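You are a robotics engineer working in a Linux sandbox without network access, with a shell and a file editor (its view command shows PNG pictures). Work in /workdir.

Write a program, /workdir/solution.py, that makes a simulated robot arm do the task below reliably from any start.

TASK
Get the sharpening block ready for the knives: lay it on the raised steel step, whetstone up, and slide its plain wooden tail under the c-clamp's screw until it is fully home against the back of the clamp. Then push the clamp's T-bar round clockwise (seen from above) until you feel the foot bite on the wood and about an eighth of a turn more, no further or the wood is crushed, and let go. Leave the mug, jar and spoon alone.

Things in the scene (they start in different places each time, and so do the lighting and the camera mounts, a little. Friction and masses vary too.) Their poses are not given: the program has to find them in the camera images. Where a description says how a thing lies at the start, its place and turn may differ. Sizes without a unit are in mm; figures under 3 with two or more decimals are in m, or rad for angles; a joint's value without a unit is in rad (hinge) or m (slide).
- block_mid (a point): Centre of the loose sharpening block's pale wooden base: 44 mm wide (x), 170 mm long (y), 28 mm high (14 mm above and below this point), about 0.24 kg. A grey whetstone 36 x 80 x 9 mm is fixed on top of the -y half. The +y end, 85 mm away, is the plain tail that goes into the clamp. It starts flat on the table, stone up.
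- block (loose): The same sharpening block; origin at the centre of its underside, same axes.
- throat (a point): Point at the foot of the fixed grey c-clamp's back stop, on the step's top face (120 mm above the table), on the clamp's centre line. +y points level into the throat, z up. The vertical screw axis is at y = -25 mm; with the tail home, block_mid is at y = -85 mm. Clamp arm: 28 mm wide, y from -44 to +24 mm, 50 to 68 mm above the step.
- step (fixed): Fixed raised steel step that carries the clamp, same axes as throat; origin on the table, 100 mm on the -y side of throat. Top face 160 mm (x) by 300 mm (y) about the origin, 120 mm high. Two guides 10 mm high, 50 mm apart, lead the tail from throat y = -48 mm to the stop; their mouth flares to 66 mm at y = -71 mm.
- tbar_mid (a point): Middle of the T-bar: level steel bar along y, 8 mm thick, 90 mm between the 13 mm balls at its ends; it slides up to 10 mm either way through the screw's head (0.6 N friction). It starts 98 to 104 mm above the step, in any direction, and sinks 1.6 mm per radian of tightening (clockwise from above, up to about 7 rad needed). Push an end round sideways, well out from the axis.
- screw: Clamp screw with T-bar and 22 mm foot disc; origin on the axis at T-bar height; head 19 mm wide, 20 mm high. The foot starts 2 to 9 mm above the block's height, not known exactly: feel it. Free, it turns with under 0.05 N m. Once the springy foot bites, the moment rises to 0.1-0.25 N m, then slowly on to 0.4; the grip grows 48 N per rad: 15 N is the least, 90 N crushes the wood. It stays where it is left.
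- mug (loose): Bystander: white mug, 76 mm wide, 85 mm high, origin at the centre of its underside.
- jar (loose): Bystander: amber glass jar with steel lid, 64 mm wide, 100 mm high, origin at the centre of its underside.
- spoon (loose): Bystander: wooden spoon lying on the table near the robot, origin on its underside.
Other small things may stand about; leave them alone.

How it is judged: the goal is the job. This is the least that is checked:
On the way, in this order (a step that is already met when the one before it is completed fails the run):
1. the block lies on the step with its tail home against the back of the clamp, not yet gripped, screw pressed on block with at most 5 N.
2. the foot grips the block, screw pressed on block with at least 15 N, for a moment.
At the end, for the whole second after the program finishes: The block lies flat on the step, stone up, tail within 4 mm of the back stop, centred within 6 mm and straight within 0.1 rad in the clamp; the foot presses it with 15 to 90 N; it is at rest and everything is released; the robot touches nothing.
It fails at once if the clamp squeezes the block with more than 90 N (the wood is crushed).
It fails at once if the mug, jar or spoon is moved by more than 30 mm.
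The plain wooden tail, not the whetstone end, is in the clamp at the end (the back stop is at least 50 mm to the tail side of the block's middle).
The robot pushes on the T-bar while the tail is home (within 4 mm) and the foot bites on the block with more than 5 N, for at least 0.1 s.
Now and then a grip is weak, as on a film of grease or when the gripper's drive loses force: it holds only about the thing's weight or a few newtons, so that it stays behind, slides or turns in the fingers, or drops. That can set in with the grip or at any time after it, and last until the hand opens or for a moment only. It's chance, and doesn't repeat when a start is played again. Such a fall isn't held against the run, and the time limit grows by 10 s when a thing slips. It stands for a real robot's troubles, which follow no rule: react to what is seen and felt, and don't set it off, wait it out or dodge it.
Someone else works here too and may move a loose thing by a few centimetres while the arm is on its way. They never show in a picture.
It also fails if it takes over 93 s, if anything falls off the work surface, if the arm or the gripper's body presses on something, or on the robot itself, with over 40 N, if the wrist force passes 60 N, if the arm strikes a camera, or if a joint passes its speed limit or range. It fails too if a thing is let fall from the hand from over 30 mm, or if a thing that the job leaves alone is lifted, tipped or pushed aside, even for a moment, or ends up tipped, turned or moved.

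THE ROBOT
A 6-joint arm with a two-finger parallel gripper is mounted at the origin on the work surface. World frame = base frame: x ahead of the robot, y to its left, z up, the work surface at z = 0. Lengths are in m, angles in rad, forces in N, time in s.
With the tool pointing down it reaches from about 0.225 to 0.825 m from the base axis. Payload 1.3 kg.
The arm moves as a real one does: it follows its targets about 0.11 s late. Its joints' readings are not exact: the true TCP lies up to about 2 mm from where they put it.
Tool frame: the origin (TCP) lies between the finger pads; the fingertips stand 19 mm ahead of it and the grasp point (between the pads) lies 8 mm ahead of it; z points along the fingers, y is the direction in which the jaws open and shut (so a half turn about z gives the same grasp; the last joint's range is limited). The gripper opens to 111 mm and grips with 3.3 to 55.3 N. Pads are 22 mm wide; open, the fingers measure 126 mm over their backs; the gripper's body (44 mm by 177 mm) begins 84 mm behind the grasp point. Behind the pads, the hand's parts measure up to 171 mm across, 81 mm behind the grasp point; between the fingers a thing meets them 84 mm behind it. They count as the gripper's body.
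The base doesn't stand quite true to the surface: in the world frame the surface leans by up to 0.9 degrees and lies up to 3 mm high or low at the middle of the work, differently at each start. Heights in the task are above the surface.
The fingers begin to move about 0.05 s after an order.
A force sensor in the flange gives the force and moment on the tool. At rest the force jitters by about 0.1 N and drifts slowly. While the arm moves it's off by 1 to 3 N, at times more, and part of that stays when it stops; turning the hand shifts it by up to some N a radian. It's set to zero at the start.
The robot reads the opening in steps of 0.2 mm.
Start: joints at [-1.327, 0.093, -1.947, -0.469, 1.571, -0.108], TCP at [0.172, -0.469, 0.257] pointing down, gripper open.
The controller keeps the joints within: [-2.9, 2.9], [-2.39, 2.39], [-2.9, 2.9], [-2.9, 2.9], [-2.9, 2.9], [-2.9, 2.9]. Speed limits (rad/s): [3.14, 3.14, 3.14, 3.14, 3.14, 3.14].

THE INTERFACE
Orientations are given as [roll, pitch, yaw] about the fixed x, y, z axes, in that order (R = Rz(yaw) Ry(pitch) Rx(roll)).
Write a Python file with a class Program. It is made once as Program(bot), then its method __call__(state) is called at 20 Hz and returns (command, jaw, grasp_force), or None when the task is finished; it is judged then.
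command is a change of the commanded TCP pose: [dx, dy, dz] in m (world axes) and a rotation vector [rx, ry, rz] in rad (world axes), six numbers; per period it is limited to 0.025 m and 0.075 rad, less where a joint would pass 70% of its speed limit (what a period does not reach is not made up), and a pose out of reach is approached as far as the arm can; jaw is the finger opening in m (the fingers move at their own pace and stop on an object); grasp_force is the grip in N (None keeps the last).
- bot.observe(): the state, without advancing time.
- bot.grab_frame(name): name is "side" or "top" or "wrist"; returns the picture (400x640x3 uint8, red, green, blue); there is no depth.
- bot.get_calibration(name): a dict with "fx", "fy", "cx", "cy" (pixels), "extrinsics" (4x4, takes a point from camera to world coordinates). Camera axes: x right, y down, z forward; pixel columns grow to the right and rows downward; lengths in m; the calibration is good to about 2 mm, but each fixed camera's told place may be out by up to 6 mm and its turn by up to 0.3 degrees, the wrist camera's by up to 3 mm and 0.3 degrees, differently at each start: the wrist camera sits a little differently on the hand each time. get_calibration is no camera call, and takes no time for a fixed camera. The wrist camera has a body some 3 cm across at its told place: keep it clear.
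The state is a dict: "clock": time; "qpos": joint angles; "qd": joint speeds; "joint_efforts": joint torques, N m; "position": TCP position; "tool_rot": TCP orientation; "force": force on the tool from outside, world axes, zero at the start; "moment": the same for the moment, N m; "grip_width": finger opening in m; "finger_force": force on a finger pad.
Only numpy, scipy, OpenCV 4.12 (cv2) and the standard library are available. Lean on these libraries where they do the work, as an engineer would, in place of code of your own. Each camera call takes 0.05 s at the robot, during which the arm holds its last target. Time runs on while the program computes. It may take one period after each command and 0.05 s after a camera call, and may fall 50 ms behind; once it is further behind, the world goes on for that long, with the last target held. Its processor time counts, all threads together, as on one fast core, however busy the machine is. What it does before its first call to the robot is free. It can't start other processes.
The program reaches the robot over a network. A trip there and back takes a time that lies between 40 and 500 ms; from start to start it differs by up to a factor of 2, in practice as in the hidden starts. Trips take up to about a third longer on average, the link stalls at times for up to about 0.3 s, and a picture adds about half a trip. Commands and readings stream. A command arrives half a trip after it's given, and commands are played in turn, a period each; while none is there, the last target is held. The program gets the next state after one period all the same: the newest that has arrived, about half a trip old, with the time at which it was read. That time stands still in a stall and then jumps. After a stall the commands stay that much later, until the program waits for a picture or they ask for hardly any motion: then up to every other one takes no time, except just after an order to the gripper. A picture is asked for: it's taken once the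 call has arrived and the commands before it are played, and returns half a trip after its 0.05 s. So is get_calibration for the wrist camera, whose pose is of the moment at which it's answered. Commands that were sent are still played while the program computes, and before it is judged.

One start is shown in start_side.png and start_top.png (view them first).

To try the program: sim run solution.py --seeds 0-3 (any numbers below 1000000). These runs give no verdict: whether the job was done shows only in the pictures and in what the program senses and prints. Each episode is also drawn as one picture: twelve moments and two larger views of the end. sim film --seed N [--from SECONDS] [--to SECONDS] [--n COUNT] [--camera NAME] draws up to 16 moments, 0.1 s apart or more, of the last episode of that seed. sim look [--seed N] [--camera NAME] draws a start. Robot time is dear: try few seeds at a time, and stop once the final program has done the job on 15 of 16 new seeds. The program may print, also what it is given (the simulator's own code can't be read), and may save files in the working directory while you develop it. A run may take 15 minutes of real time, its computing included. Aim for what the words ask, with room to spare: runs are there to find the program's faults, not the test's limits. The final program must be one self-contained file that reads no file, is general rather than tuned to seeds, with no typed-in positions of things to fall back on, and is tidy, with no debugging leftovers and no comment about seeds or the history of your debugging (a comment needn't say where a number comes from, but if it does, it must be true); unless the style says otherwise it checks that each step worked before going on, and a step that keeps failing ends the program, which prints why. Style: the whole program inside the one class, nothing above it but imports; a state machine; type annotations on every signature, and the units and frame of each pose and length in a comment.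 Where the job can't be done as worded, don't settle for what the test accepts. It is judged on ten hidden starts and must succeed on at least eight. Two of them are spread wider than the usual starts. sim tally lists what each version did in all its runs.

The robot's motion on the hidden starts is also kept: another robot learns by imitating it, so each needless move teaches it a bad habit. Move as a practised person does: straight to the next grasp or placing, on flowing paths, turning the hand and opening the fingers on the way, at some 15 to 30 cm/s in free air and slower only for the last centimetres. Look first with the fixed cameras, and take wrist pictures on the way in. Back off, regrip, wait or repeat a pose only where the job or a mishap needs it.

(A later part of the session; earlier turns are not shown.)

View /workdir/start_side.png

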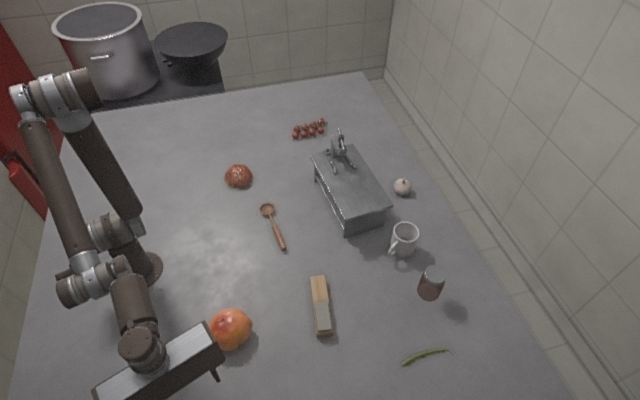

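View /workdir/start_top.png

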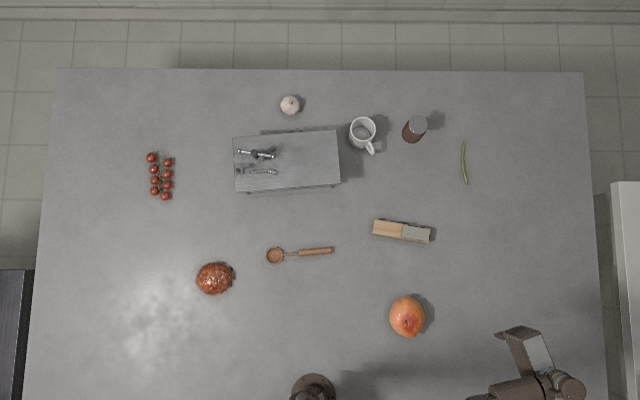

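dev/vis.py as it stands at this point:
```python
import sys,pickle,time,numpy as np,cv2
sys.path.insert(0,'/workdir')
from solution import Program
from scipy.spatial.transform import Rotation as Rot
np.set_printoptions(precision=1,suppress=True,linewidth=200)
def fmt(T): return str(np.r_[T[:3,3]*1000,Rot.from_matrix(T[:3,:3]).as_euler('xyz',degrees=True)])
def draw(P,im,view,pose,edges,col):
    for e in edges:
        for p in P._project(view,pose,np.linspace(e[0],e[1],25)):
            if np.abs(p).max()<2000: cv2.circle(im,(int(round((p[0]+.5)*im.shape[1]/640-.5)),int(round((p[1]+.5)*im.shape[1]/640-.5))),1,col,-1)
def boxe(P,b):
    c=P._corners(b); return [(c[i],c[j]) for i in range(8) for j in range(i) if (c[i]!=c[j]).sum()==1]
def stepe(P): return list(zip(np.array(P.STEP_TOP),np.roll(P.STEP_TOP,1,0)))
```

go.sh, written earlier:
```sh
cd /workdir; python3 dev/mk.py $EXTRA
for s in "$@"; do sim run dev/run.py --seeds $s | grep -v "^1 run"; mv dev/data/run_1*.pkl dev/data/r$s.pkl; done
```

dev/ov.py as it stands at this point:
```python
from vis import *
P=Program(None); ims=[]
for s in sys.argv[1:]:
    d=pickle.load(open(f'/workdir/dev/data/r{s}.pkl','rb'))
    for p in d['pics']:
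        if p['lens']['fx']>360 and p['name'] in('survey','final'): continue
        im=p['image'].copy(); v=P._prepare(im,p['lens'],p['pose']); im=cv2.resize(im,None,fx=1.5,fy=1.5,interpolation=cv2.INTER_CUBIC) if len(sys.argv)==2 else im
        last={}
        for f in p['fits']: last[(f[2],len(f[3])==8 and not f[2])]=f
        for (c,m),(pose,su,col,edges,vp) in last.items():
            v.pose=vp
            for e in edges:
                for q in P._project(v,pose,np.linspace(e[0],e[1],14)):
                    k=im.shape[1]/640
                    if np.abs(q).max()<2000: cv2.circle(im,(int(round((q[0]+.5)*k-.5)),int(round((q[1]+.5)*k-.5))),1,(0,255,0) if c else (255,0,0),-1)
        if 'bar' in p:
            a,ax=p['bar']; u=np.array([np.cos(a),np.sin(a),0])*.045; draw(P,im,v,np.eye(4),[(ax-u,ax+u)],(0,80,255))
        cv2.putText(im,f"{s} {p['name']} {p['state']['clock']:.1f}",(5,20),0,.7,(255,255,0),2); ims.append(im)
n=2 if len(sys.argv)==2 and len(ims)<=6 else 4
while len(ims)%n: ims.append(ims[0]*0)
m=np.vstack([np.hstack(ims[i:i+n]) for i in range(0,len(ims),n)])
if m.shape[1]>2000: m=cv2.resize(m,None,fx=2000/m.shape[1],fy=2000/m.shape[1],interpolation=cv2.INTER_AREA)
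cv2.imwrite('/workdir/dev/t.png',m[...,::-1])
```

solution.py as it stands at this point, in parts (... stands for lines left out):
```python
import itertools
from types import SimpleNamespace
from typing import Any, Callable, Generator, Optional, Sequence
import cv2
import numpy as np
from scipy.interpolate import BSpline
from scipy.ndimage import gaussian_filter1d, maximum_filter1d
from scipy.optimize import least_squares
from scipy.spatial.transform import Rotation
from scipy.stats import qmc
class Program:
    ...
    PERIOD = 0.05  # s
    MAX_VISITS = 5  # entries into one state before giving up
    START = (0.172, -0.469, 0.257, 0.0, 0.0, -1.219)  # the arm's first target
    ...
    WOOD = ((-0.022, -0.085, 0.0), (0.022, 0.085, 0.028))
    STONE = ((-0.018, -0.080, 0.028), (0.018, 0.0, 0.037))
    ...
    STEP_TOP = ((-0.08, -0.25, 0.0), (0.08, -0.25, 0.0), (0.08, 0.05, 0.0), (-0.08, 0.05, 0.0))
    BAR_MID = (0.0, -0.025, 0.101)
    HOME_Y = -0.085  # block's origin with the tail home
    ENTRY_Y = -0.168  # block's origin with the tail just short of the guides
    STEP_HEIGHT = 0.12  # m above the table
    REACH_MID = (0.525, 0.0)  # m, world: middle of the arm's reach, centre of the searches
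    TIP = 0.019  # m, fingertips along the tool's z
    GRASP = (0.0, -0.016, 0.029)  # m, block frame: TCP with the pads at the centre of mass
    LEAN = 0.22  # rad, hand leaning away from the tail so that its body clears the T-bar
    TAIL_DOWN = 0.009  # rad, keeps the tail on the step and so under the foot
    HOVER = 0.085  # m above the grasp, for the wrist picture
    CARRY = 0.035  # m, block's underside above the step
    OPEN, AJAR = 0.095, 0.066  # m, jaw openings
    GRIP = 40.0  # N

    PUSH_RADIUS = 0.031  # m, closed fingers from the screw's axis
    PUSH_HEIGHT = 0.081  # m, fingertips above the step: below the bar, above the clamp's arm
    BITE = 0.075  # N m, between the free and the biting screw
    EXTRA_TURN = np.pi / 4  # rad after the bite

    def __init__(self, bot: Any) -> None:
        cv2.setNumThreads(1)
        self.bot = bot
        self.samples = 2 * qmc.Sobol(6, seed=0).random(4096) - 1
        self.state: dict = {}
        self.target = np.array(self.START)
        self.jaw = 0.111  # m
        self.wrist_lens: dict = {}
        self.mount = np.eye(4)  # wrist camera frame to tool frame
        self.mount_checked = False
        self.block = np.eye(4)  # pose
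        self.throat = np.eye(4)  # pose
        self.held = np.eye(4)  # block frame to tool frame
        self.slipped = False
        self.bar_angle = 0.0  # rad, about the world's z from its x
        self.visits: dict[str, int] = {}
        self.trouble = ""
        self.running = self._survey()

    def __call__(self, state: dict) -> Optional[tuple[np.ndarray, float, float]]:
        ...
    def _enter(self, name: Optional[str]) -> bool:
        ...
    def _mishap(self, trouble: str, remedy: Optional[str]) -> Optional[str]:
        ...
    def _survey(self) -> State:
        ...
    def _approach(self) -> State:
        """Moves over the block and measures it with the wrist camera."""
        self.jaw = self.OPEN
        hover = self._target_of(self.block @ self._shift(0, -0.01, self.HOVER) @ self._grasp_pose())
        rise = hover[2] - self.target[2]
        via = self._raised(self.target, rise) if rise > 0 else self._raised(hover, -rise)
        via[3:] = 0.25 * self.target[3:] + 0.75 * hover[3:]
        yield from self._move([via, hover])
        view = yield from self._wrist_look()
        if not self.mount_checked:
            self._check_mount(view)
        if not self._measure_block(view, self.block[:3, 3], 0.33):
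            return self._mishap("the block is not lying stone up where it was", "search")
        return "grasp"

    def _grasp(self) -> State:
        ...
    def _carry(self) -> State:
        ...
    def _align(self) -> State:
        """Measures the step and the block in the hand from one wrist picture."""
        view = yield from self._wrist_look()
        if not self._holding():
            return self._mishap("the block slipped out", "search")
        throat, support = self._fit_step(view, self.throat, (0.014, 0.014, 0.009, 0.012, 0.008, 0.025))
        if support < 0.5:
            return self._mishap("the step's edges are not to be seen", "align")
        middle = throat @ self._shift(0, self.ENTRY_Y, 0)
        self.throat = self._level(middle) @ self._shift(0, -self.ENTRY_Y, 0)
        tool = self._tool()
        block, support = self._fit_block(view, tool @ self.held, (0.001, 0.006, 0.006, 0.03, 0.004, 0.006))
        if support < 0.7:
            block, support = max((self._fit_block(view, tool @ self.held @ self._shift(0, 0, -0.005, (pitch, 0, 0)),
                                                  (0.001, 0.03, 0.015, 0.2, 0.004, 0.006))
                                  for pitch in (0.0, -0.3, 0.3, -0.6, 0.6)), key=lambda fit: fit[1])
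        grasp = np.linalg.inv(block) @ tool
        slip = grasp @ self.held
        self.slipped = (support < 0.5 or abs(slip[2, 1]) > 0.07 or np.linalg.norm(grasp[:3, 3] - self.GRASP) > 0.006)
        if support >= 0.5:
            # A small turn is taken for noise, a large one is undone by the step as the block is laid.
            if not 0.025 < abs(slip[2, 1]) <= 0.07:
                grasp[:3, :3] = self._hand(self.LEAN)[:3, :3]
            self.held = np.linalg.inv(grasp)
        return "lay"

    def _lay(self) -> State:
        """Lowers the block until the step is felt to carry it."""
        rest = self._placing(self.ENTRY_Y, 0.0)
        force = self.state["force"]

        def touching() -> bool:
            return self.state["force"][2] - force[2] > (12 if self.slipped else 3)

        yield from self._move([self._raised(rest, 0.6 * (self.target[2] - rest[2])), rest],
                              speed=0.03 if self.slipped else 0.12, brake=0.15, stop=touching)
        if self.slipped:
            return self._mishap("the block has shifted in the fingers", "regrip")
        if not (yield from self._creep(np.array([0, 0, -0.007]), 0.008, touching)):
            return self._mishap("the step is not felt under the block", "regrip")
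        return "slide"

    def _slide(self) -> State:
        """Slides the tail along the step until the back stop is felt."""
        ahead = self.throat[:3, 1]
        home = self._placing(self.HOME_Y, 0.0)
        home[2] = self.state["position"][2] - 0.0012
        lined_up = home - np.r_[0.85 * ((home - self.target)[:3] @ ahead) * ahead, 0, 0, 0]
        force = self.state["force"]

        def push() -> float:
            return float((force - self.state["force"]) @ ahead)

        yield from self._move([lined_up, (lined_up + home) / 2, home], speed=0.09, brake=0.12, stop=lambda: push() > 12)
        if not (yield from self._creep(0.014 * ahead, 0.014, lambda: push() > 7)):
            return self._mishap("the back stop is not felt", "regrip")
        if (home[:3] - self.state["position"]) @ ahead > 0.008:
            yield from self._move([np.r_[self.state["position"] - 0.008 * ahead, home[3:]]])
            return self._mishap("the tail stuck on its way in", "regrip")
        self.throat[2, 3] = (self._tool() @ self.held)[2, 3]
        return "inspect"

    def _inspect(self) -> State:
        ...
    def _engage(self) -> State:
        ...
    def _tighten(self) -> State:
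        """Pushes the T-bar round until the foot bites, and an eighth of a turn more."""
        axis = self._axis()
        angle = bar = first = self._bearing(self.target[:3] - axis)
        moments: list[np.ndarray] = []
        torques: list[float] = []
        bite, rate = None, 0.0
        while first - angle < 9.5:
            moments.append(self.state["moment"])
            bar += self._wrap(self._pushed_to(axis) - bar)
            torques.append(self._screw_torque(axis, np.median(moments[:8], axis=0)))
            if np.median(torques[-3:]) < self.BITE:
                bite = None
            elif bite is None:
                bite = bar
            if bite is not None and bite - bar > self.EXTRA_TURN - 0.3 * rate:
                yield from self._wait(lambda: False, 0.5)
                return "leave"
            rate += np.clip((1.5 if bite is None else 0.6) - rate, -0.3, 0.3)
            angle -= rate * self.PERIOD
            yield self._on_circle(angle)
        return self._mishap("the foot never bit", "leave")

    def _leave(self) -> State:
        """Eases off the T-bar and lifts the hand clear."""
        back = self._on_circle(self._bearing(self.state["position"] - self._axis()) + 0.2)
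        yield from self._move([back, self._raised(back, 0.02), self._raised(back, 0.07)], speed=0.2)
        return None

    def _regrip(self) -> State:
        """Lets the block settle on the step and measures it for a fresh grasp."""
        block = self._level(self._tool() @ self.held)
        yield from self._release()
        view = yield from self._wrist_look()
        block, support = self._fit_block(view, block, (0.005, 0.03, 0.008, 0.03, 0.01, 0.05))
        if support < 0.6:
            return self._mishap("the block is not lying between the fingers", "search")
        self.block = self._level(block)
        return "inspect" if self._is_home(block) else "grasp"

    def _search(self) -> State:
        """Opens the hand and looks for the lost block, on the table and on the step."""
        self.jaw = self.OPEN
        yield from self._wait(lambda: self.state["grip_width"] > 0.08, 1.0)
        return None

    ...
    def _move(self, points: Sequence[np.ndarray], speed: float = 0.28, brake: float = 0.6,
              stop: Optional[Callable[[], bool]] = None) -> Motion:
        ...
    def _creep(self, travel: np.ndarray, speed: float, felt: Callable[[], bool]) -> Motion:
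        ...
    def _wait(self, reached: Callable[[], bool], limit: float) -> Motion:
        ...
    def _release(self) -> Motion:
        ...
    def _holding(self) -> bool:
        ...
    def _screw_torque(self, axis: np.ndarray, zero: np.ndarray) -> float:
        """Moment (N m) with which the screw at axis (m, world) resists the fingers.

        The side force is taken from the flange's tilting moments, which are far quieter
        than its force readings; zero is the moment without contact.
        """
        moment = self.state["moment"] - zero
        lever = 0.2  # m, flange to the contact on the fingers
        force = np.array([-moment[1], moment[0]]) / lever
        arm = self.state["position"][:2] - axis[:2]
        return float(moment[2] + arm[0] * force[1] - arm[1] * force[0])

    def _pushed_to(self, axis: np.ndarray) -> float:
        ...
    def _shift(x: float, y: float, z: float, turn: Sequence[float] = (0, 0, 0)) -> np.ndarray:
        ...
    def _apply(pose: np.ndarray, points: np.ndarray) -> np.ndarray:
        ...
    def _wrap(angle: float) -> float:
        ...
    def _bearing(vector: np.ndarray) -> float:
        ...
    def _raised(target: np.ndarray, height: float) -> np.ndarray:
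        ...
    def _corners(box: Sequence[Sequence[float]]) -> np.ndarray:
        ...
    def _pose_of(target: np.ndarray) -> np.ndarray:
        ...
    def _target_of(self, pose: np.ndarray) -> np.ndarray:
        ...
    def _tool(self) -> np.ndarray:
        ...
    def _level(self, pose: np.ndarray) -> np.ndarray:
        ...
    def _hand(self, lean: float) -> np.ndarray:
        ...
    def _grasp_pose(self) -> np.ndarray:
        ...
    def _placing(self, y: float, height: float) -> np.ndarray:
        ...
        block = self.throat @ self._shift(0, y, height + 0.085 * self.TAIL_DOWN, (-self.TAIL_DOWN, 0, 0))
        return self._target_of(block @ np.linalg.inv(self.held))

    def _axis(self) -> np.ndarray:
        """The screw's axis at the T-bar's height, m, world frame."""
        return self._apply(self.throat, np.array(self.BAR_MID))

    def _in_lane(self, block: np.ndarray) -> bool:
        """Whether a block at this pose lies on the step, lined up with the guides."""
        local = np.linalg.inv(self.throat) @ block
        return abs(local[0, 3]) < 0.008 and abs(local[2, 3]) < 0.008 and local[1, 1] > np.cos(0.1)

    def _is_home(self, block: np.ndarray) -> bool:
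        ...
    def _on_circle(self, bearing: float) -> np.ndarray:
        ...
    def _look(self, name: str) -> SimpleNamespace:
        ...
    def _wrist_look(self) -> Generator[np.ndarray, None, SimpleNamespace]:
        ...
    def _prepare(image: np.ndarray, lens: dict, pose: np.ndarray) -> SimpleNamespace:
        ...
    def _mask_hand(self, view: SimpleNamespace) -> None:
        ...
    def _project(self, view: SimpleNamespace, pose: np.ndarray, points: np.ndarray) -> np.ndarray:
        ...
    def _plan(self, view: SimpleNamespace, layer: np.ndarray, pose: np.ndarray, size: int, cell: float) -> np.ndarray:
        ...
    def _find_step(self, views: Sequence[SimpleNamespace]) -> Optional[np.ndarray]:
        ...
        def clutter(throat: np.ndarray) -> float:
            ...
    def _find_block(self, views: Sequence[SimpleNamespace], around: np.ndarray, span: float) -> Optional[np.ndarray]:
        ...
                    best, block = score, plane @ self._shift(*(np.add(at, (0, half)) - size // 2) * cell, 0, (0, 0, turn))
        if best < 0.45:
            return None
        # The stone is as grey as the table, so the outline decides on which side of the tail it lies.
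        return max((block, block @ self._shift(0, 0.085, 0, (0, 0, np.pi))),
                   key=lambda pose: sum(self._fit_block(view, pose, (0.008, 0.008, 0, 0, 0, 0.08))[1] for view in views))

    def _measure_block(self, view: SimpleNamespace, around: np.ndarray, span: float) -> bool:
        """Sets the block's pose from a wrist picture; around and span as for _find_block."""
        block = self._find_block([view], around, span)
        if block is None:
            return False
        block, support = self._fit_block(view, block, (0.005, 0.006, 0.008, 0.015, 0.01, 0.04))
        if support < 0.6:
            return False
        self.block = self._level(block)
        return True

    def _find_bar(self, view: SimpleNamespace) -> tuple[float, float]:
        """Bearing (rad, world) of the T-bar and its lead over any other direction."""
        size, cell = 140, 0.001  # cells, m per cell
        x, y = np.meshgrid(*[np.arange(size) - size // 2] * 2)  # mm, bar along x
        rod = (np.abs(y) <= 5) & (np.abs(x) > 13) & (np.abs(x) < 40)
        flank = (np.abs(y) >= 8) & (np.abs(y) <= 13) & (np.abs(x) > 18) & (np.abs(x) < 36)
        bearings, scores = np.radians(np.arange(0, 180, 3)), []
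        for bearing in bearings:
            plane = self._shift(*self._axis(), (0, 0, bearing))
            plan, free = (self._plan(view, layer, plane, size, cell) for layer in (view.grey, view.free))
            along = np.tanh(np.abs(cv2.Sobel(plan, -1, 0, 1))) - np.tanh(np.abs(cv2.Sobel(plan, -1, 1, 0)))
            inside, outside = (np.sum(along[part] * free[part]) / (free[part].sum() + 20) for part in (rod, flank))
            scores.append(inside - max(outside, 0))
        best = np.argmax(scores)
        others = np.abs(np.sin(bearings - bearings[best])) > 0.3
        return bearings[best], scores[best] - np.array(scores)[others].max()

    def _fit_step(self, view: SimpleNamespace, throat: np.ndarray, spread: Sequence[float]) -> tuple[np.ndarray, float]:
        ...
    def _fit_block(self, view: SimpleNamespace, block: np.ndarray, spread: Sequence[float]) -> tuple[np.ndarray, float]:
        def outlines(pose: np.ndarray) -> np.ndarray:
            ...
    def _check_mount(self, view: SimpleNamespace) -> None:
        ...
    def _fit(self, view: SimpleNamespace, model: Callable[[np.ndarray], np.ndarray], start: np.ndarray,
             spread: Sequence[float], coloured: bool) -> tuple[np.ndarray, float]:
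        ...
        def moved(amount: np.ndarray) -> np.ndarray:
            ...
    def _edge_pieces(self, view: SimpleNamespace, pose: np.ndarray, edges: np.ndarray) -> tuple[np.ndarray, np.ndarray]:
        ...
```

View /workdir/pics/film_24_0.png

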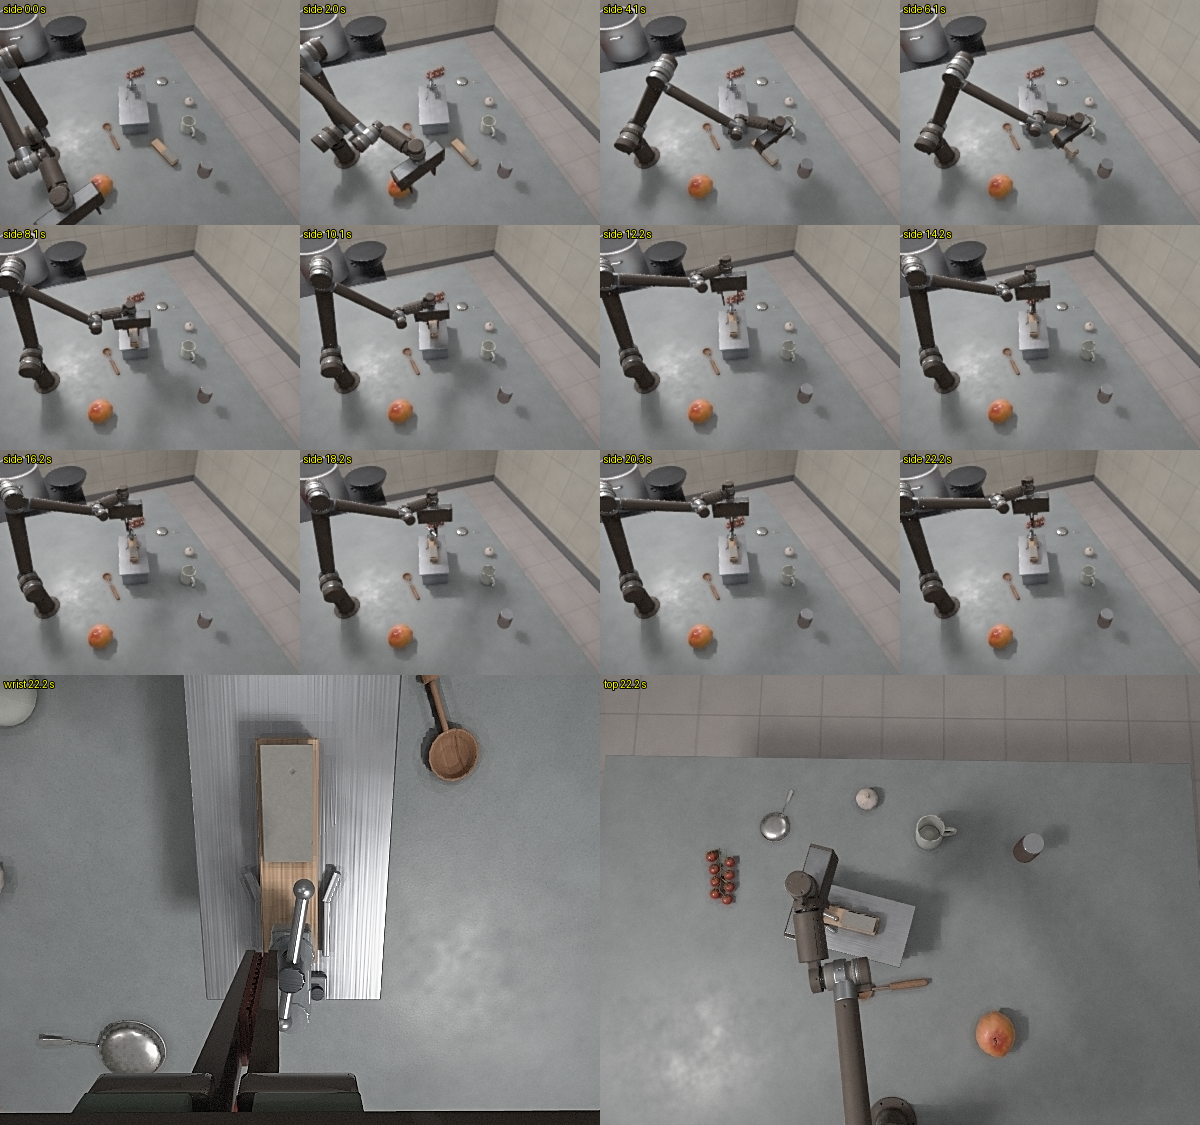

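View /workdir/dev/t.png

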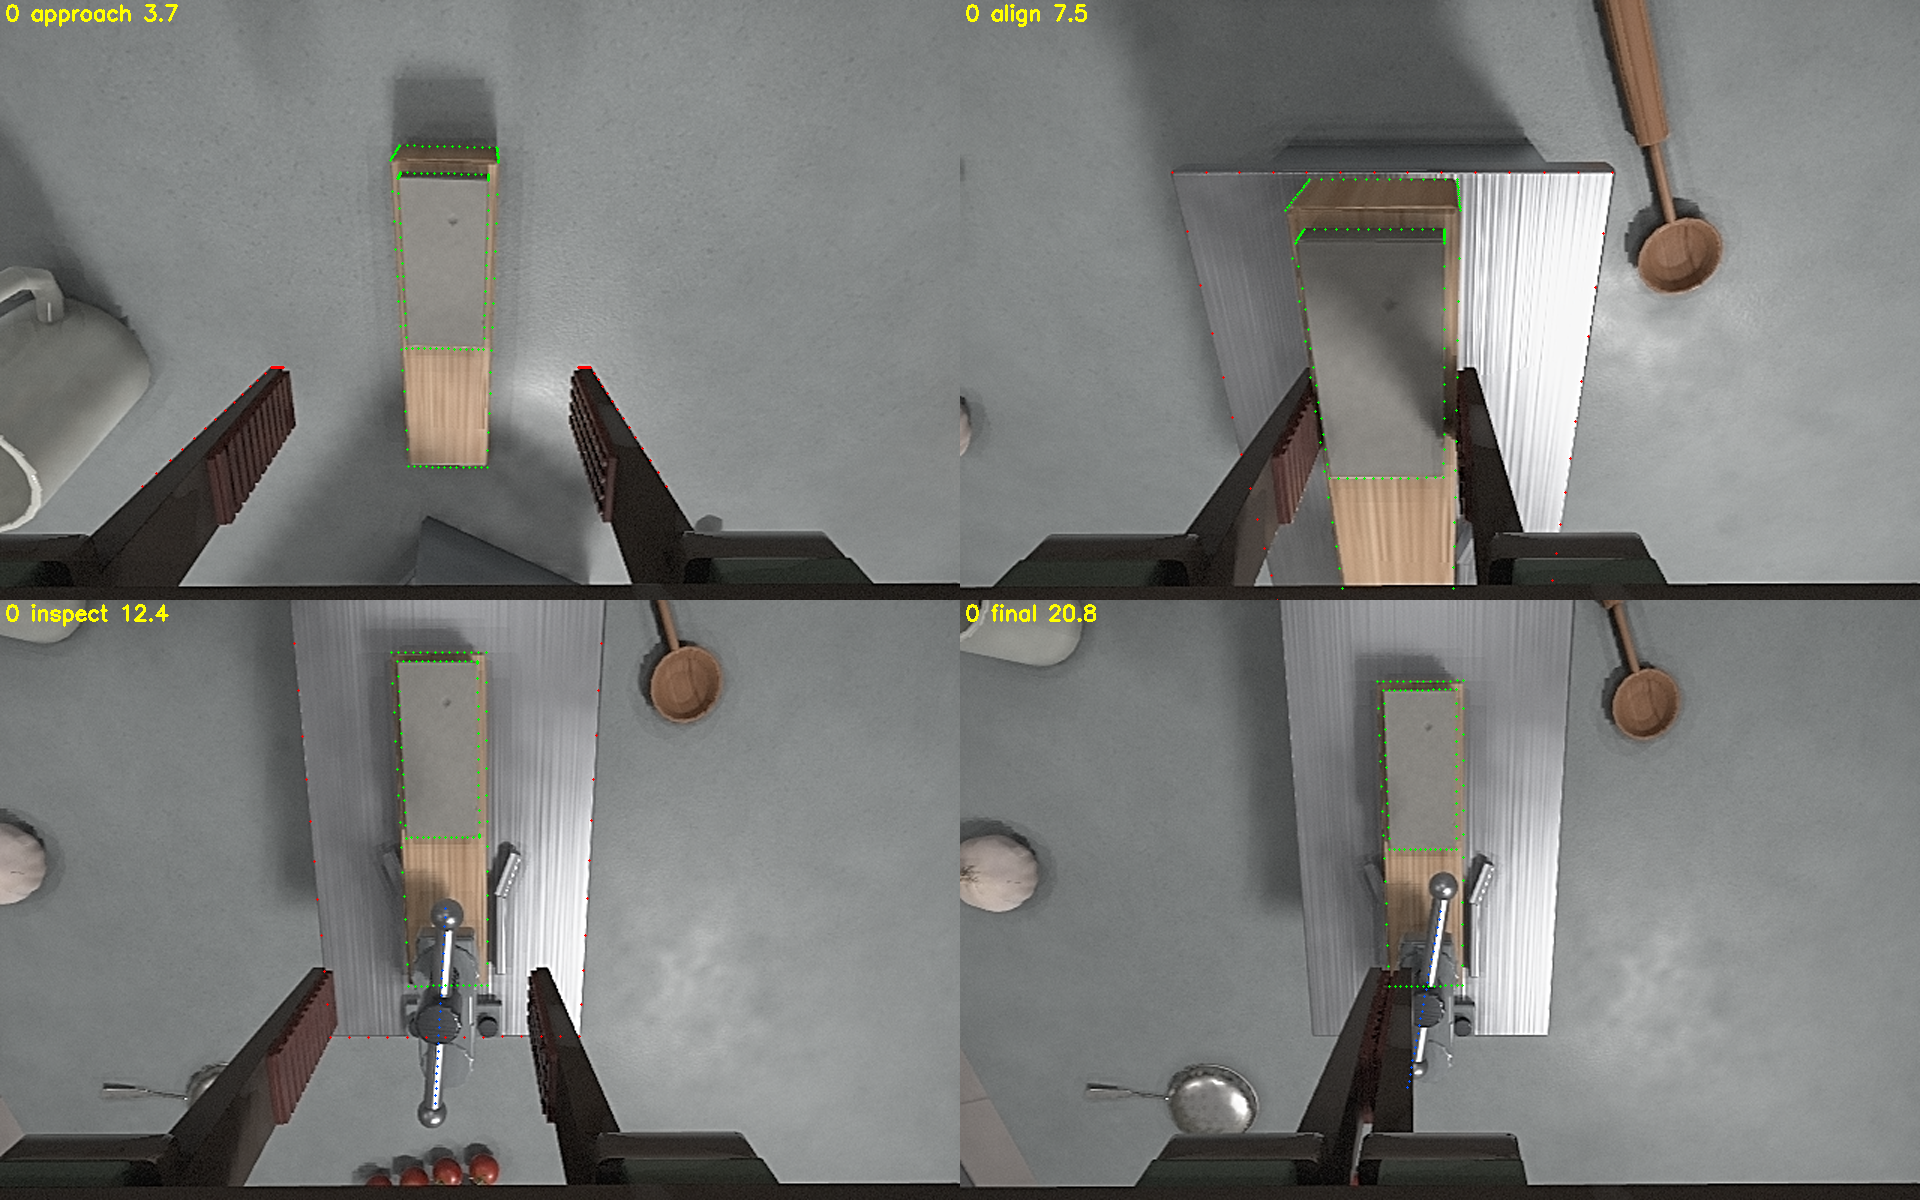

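```bash
cd /workdir; python3 - <<'E'
s=open('solution.py').read()
def rep(a,b):
    global s
    assert s.count(a)==1,(a,s.count(a)); s=s.replace(a,b)
rep('''        middle = throat @ self._shift(0, self.ENTRY_Y, 0)
''','''        self.slope = float(np.clip(throat[2, 1], -0.016, 0.016))
        middle = throat @ self._shift(0, self.ENTRY_Y, 0)
''')
rep("        self.slipped = False\n","        self.slope = 0.0  # rise of the step's top per m towards the clamp\n        self.slipped = False\n")
rep("(12 if self.slipped else 3)","(12 if self.slipped else 2)")
rep("np.array([0, 0, -0.007]), 0.008, touching","np.array([0, 0, -0.006]), 0.004, touching")
rep('''        home[2] = self.state["position"][2] - 0.0012
        lined_up = home - np.r_[0.85 * ((home - self.target)[:3] @ ahead) * ahead, 0, 0, 0]
''','''        way = ((home - self.target)[:3] @ ahead) * np.r_[ahead[:2], self.slope, 0, 0, 0]
        home[2] = self.state["position"][2] + way[2] - 0.0005
        lined_up = home - 0.85 * way
''')
rep('''        return "inspect" if self._is_home(block) else "grasp"''','''        return "grasp"''')
rep('''        yield from self._wait(lambda: self.state["grip_width"] > 0.08, 1.0)
        return None
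''','''        floor = self.throat[2, 3] - (0.0 if self._over_step(self.target) else self.STEP_HEIGHT)
        rise = floor + self.GRASP[2] + self.HOVER - self.target[2]
        if rise > 0.02:
            yield from self._move([self._raised(self.target, rise)])
        yield from self._wait(lambda: self.state["grip_width"] > self.OPEN - 0.005, 1.0)
        view = yield from self._wrist_look()
        if self._measure_block(view, self.target[:2], 0.6):
            grasp = self._target_of(self.block @ self._grasp_pose())
            below = np.linalg.norm((grasp - self.target)[:2]) < 0.04 and abs(grasp[5] - self.target[5]) < 0.4
            return "grasp" if below and self.target[2] - grasp[2] < 0.13 else "approach"
        for name in ("side", "top"):
            if self._measure_block(self._look(name), np.array(self.REACH_MID), 1.1):
                return "approach"
        yield from self._move([self._raised(self.target, 0.07)])
        return self._mishap("no block is seen lying flat, stone up", "search")
''')
a=s.index("    def _measure_block("); b=s.index("    def _find_bar(")
s=s[:a]+'''    def _measure_block(self, view: SimpleNamespace, around: np.ndarray, span: float) -> bool:
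        """Sets the block's pose from a picture, searching a square of span m about around (xy, m, world)."""
        for on_step in (False, True):
            height = self.throat[2, 3] - (0.0 if on_step else self.STEP_HEIGHT)
            block = self._find_block([view], np.r_[around, height], span)
            if block is None or self._over_step(block[:3, 3]) != on_step:
                continue
            block, support = self._fit_block(view, block, (0.005, 0.006, 0.009, 0.015, 0.01, 0.04))
            if support >= 0.6:
                self.block = self._level(block)
                return True
        return False

'''+s[b:]
rep("self._measure_block(view, self.block[:3, 3], 0.33)","self._measure_block(view, self.block[:2, 3], 0.33)")
rep('''    def _in_lane(''','''    def _over_step(self, point: np.ndarray) -> bool:
        """Whether a point (m, world) lies within the step's outline."""
        x, y, _ = self._apply(np.linalg.inv(self.throat), point[:3])
        return bool(abs(x) < 0.08 and -0.25 < y < 0.05)

    def _in_lane(''')
rep("lever = 0.2 ","lever = 0.187 ")
rep("np.median(torques[-3:]) < self.BITE","np.median(torques[-5:]) < self.BITE")
rep("BITE = 0.075","BITE = 0.08")
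rep("(1.5 if bite is None else 0.6)","(1.2 if bite is None else 0.6)")
rep('''+ 0.2)
        yield from self._move([back, self._raised(back, 0.02), self._raised(back, 0.07)], speed=0.2)''','''+ 0.3)
        yield from self._move([back, back, self._raised(back, 0.06)], speed=0.2)''')
open('solution.py','w').write(s)
E
cat > dev/tq.py <<'E'
from vis import *
P=Program(None); ims=[]
for s in sys.argv[1:]:
    d=pickle.load(open(f'/workdir/dev/data/r{s}.pkl','rb')); P.throat=d['throat']; ms=[];bar=None;rows=[]
    for n,st,t,j in d['log']:
        if n in('tighten','leave'):
            P.state=st; ms.append(st['moment']); b=P._pushed_to(P._axis()); bar=b if bar is None else bar+P._wrap(b-bar)
            rows.append((bar,P._screw_torque(P._axis(),np.median(ms[:8],0)),np.linalg.norm((st['position']-P._axis())[:2]),st['position'][2]-P.throat[2,3]-.019))
    im=np.full((300,900,3),255,np.uint8); ims.append(im)
    if not rows: continue
    r=np.array(rows); x=(860+(r[:,0].min()-r[:,0])*100).astype(int)
    for v in np.arange(0,.35,.05): cv2.line(im,(0,int(280-v*800)),(900,int(280-v*800)),(200,200,200))
    for v in range(9): cv2.line(im,(860-v*100,0),(860-v*100,300),(200,200,200))
    cv2.line(im,(782,0),(782,300),(0,160,0))
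    cv2.polylines(im,[np.c_[x,280-r[:,1]*800].astype(np.int32)],False,(0,0,255))
    cv2.polylines(im,[np.c_[x,80-(r[:,2]-.031)*4000].astype(np.int32)],False,(255,0,0))
    cv2.putText(im,f'{s} rmax {r[:,2].max()*1000:.0f} rmin {r[:,2].min()*1000:.0f} zmin {r[:,3].min()*1000:.0f}',(5,20),0,.6,(0,0,0))
while len(ims)%2: ims.append(ims[0]*0)
cv2.imwrite('/workdir/dev/t2.png',np.vstack([np.hstack(ims[i:i+2]) for i in range(0,len(ims),2)]))
E
bash dev/go.sh 1 2 3 4 5; python3 dev/tq.py 0 1 2 3 4 5;  python3 dev/ov.py 1 2 3 4 5
```

View /workdir/dev/t2.png

View /workdir/dev/t.png

```text
seed 1: ran (21.12 s, 0.53 s of it while the program computed)
  peaks (forces smoothed over 0.04 s; joint_speed as a share of its limit): {'wrist_N': 9.85, 'joint_speed': 0.4}
  printed:
       mount [-1.3, -1.2, 0.6, -0.0, 0.0, -0.0] 1.00
       approach block [407.7, -152.1, 0.7, -0.8, -0.1, 5.9] d [-1.8, -2.4, 0.7, -0.8, -0.1, -2.1] 0.83
       align step [480.2, 168.1, 120.4, 0.7, 2.3, 12.8] d [2.9, 1.5, 0.4, 0.7, 2.3, 0.1] 1.00
       align grasp [-0.3, -17.0, 28.9, 180.0, 12.9, -89.4] 0.90
       inspect step [478.6, 164.8, 116.2, 0.1, -0.0, 12.9] d [-2.2, -2.9, -4.6, 0.1, -0.0, 0.1] 0.96
       inspect block in throat [1.6, -87.0, 0.7, 0.0, 0.0, -0.2] 0.81
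       bar 2.51 lead 0.51
       final block in throat [1.5, -83.1, 0.7, 0.0, 0.0, 0.5] 0.92
       bar 1.62 lead 0.19
    approach@0.5 grasp@3.3 carry@4.9 align@6.8 lay@7.2 slide@8.5 inspect@10.5 engage@12.2 tighten@13.4 leave@18.5 None@19.2
seed 1 drawn, picture: /workdir/pics/film_25_1.png
seed 2: ran (31.02 s, 0.62 s of it while the program computed)
  peaks (forces smoothed over 0.04 s; joint_speed as a share of its limit): {'wrist_N': 15.11, 'joint_speed': 0.48}; upsets: ['block was moved 19 mm at 2.2 s']
  printed:
       mount [-2.1, 1.1, 1.7, -0.0, 0.0, 0.0] 1.00
       approach block [441.5, -343.0, -4.3, 0.7, 1.7, -39.1] d [0.5, 1.6, -4.3, 0.7, 1.7, 0.9] 0.86
       align step [647.1, 128.0, 119.1, 1.1, 0.3, -12.0] d [-5.6, -0.7, -0.9, 1.1, 0.3, -0.1] 1.00
       align grasp [0.1, -15.8, 30.6, -179.9, 12.4, -89.8] 0.99
       inspect step [646.1, 125.2, 115.0, -0.0, 0.0, -11.9] d [-0.4, -3.0, -5.0, -0.0, 0.0, 0.1] 0.96
       inspect block in throat [2.4, -88.1, 1.0, 0.0, 0.0, 0.0] 0.93
    12.6 s: the tail is not home -> approach
       approach block [650.6, 143.1, 119.0, -0.1, -0.1, -11.8] d [1.2, 3.5, -0.9, -0.1, -0.1, 0.2] 0.94
    17.1 s: the back stop is not felt -> regrip
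       regrip block in throat [3.0, -87.6, -0.2, 0.0, -0.1, -0.7] 0.93
       inspect step [644.8, 124.8, 113.1, -0.1, 0.0, -11.9] d [-1.2, -0.7, -5.9, -0.1, 0.0, 0.0] 0.94
       inspect block in throat [2.0, -86.2, -0.1, 0.0, 0.0, 0.0] 0.95
       bar 0.26 lead 0.45
       final block in throat [1.9, -84.3, 5.1, 0.0, 0.0, -0.1] 0.95
       bar 1.52 lead 0.28
    approach@0.5 grasp@2.9 carry@4.6 align@7.2 lay@7.5 slide@8.8 inspect@10.9 approach@12.6 grasp@13.7 slide@15.4 regrip@17.1 grasp@17.7 slide@18.4 inspect@19.6 engage@21.6 tighten@22.5 leave@28.3 None@29.1
seed 2 drawn, picture: /workdir/pics/film_26_2.png
seed 3: ran (21.32 s, 0.53 s of it while the program computed)
  peaks (forces smoothed over 0.04 s; joint_speed as a share of its limit): {'wrist_N': 10.69, 'joint_speed': 0.36}; upsets: ['block was moved 25 mm at 1.6 s']
  printed:
       mount [0.2, 1.0, 0.0, -0.0, 0.0, -0.0] 1.00
       approach block [357.5, -203.7, -3.8, 0.3, -0.2, 1.2] d [0.5, 3.3, -3.8, 0.3, -0.2, 1.2] 0.92
       align step [472.6, 112.4, 115.7, 0.8, -0.4, 2.4] d [-1.2, 7.1, -4.3, 0.8, -0.4, 0.0] 1.00
       align grasp [0.1, -16.5, 32.6, 180.0, 12.7, -89.8] 0.95
       inspect step [472.0, 107.5, 112.7, 0.8, 0.0, 2.3] d [-0.8, -4.9, -3.2, 0.8, 0.0, -0.1] 1.00
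       inspect block in throat [0.9, -85.5, 3.0, 0.0, 0.0, 0.1] 0.85
       bar 1.62 lead 0.35
       final block in throat [-0.6, -81.9, 0.1, 0.0, 0.0, 0.8] 0.90
       bar 2.67 lead 0.43
    approach@0.4 grasp@2.8 carry@4.5 align@6.5 lay@6.8 slide@8.1 inspect@10.0 engage@11.6 tighten@12.7 leave@18.7 None@19.5
seed 3 drawn, picture: /workdir/pics/film_27_3.png
seed 4: ran (20.76 s, 0.53 s of it while the program computed)
  peaks (forces smoothed over 0.04 s; joint_speed as a share of its limit): {'wrist_N': 12.57, 'joint_speed': 0.33}
  printed:
       mount [0.4, 0.9, 3.4, -0.0, 0.0, -0.0] 1.00
       approach block [483.3, -335.2, 6.0, -1.1, -1.0, -18.0] d [0.4, -5.3, 6.0, -1.1, -1.0, 2.0] 0.99
       align step [632.0, 207.8, 122.5, 1.1, 0.5, -12.3] d [3.6, 3.0, 2.5, 1.1, 0.5, -0.1] 1.00
       align grasp [0.1, -17.5, 31.5, 180.0, 13.9, -89.8] 0.99
       inspect step [629.8, 205.2, 117.8, 0.0, -0.0, -12.0] d [-1.6, -3.0, -3.8, 0.0, -0.0, 0.3] 0.93
       inspect block in throat [2.9, -85.8, 1.6, 0.0, 0.0, 0.6] 0.84
       bar 2.25 lead 0.52
       final block in throat [0.9, -81.5, 1.5, 0.0, 0.0, 0.7] 0.83
       bar 2.41 lead 0.42
    approach@0.4 grasp@3.0 carry@4.7 align@7.4 lay@7.8 slide@9.2 inspect@11.2 engage@12.8 tighten@13.9 leave@18.2 None@19.0
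seed 4 drawn, picture: /workdir/pics/film_28_4.png
seed 5: ran (22.24 s, 0.49 s of it while the program computed)
  peaks (forces smoothed over 0.04 s; joint_speed as a share of its limit): {'wrist_N': 12.55, 'joint_speed': 0.28}
  printed:
       mount [2.2, 1.5, 3.0, 0.0, 0.0, 0.0] 1.00
       approach block [559.4, -178.6, -0.3, 0.2, -0.1, -20.9] d [0.5, -0.1, -0.3, 0.2, -0.1, -0.9] 0.89
       align step [661.9, 81.5, 120.4, 1.9, 0.0, -6.5] d [1.6, 2.0, 0.4, 1.9, 0.0, 0.8] 1.00
       align grasp [-0.1, -15.7, 36.1, 180.0, 12.6, -89.7] 0.97
    8.2 s: the block has shifted in the fingers -> regrip
       regrip block in throat [-0.3, -168.5, 0.5, 0.1, -0.2, -0.4] 0.99
       inspect step [659.8, 78.0, 116.0, 0.9, -0.0, -6.4] d [-1.7, -3.8, -4.2, 0.9, -0.0, 0.1] 0.96
       inspect block in throat [1.7, -86.3, 1.7, 0.0, 0.0, 0.0] 0.92
       bar 2.83 lead 0.39
       final block in throat [1.3, -82.8, 1.2, 0.0, 0.0, 0.4] 0.85
       bar 1.47 lead 0.33
    approach@0.3 grasp@3.3 carry@4.9 align@6.7 lay@6.9 regrip@8.2 grasp@8.7 slide@9.3 inspect@11.4 engage@13.0 tighten@14.0 leave@19.8 None@20.5
seed 5 drawn, picture: /workdir/pics/film_29_5.png
```

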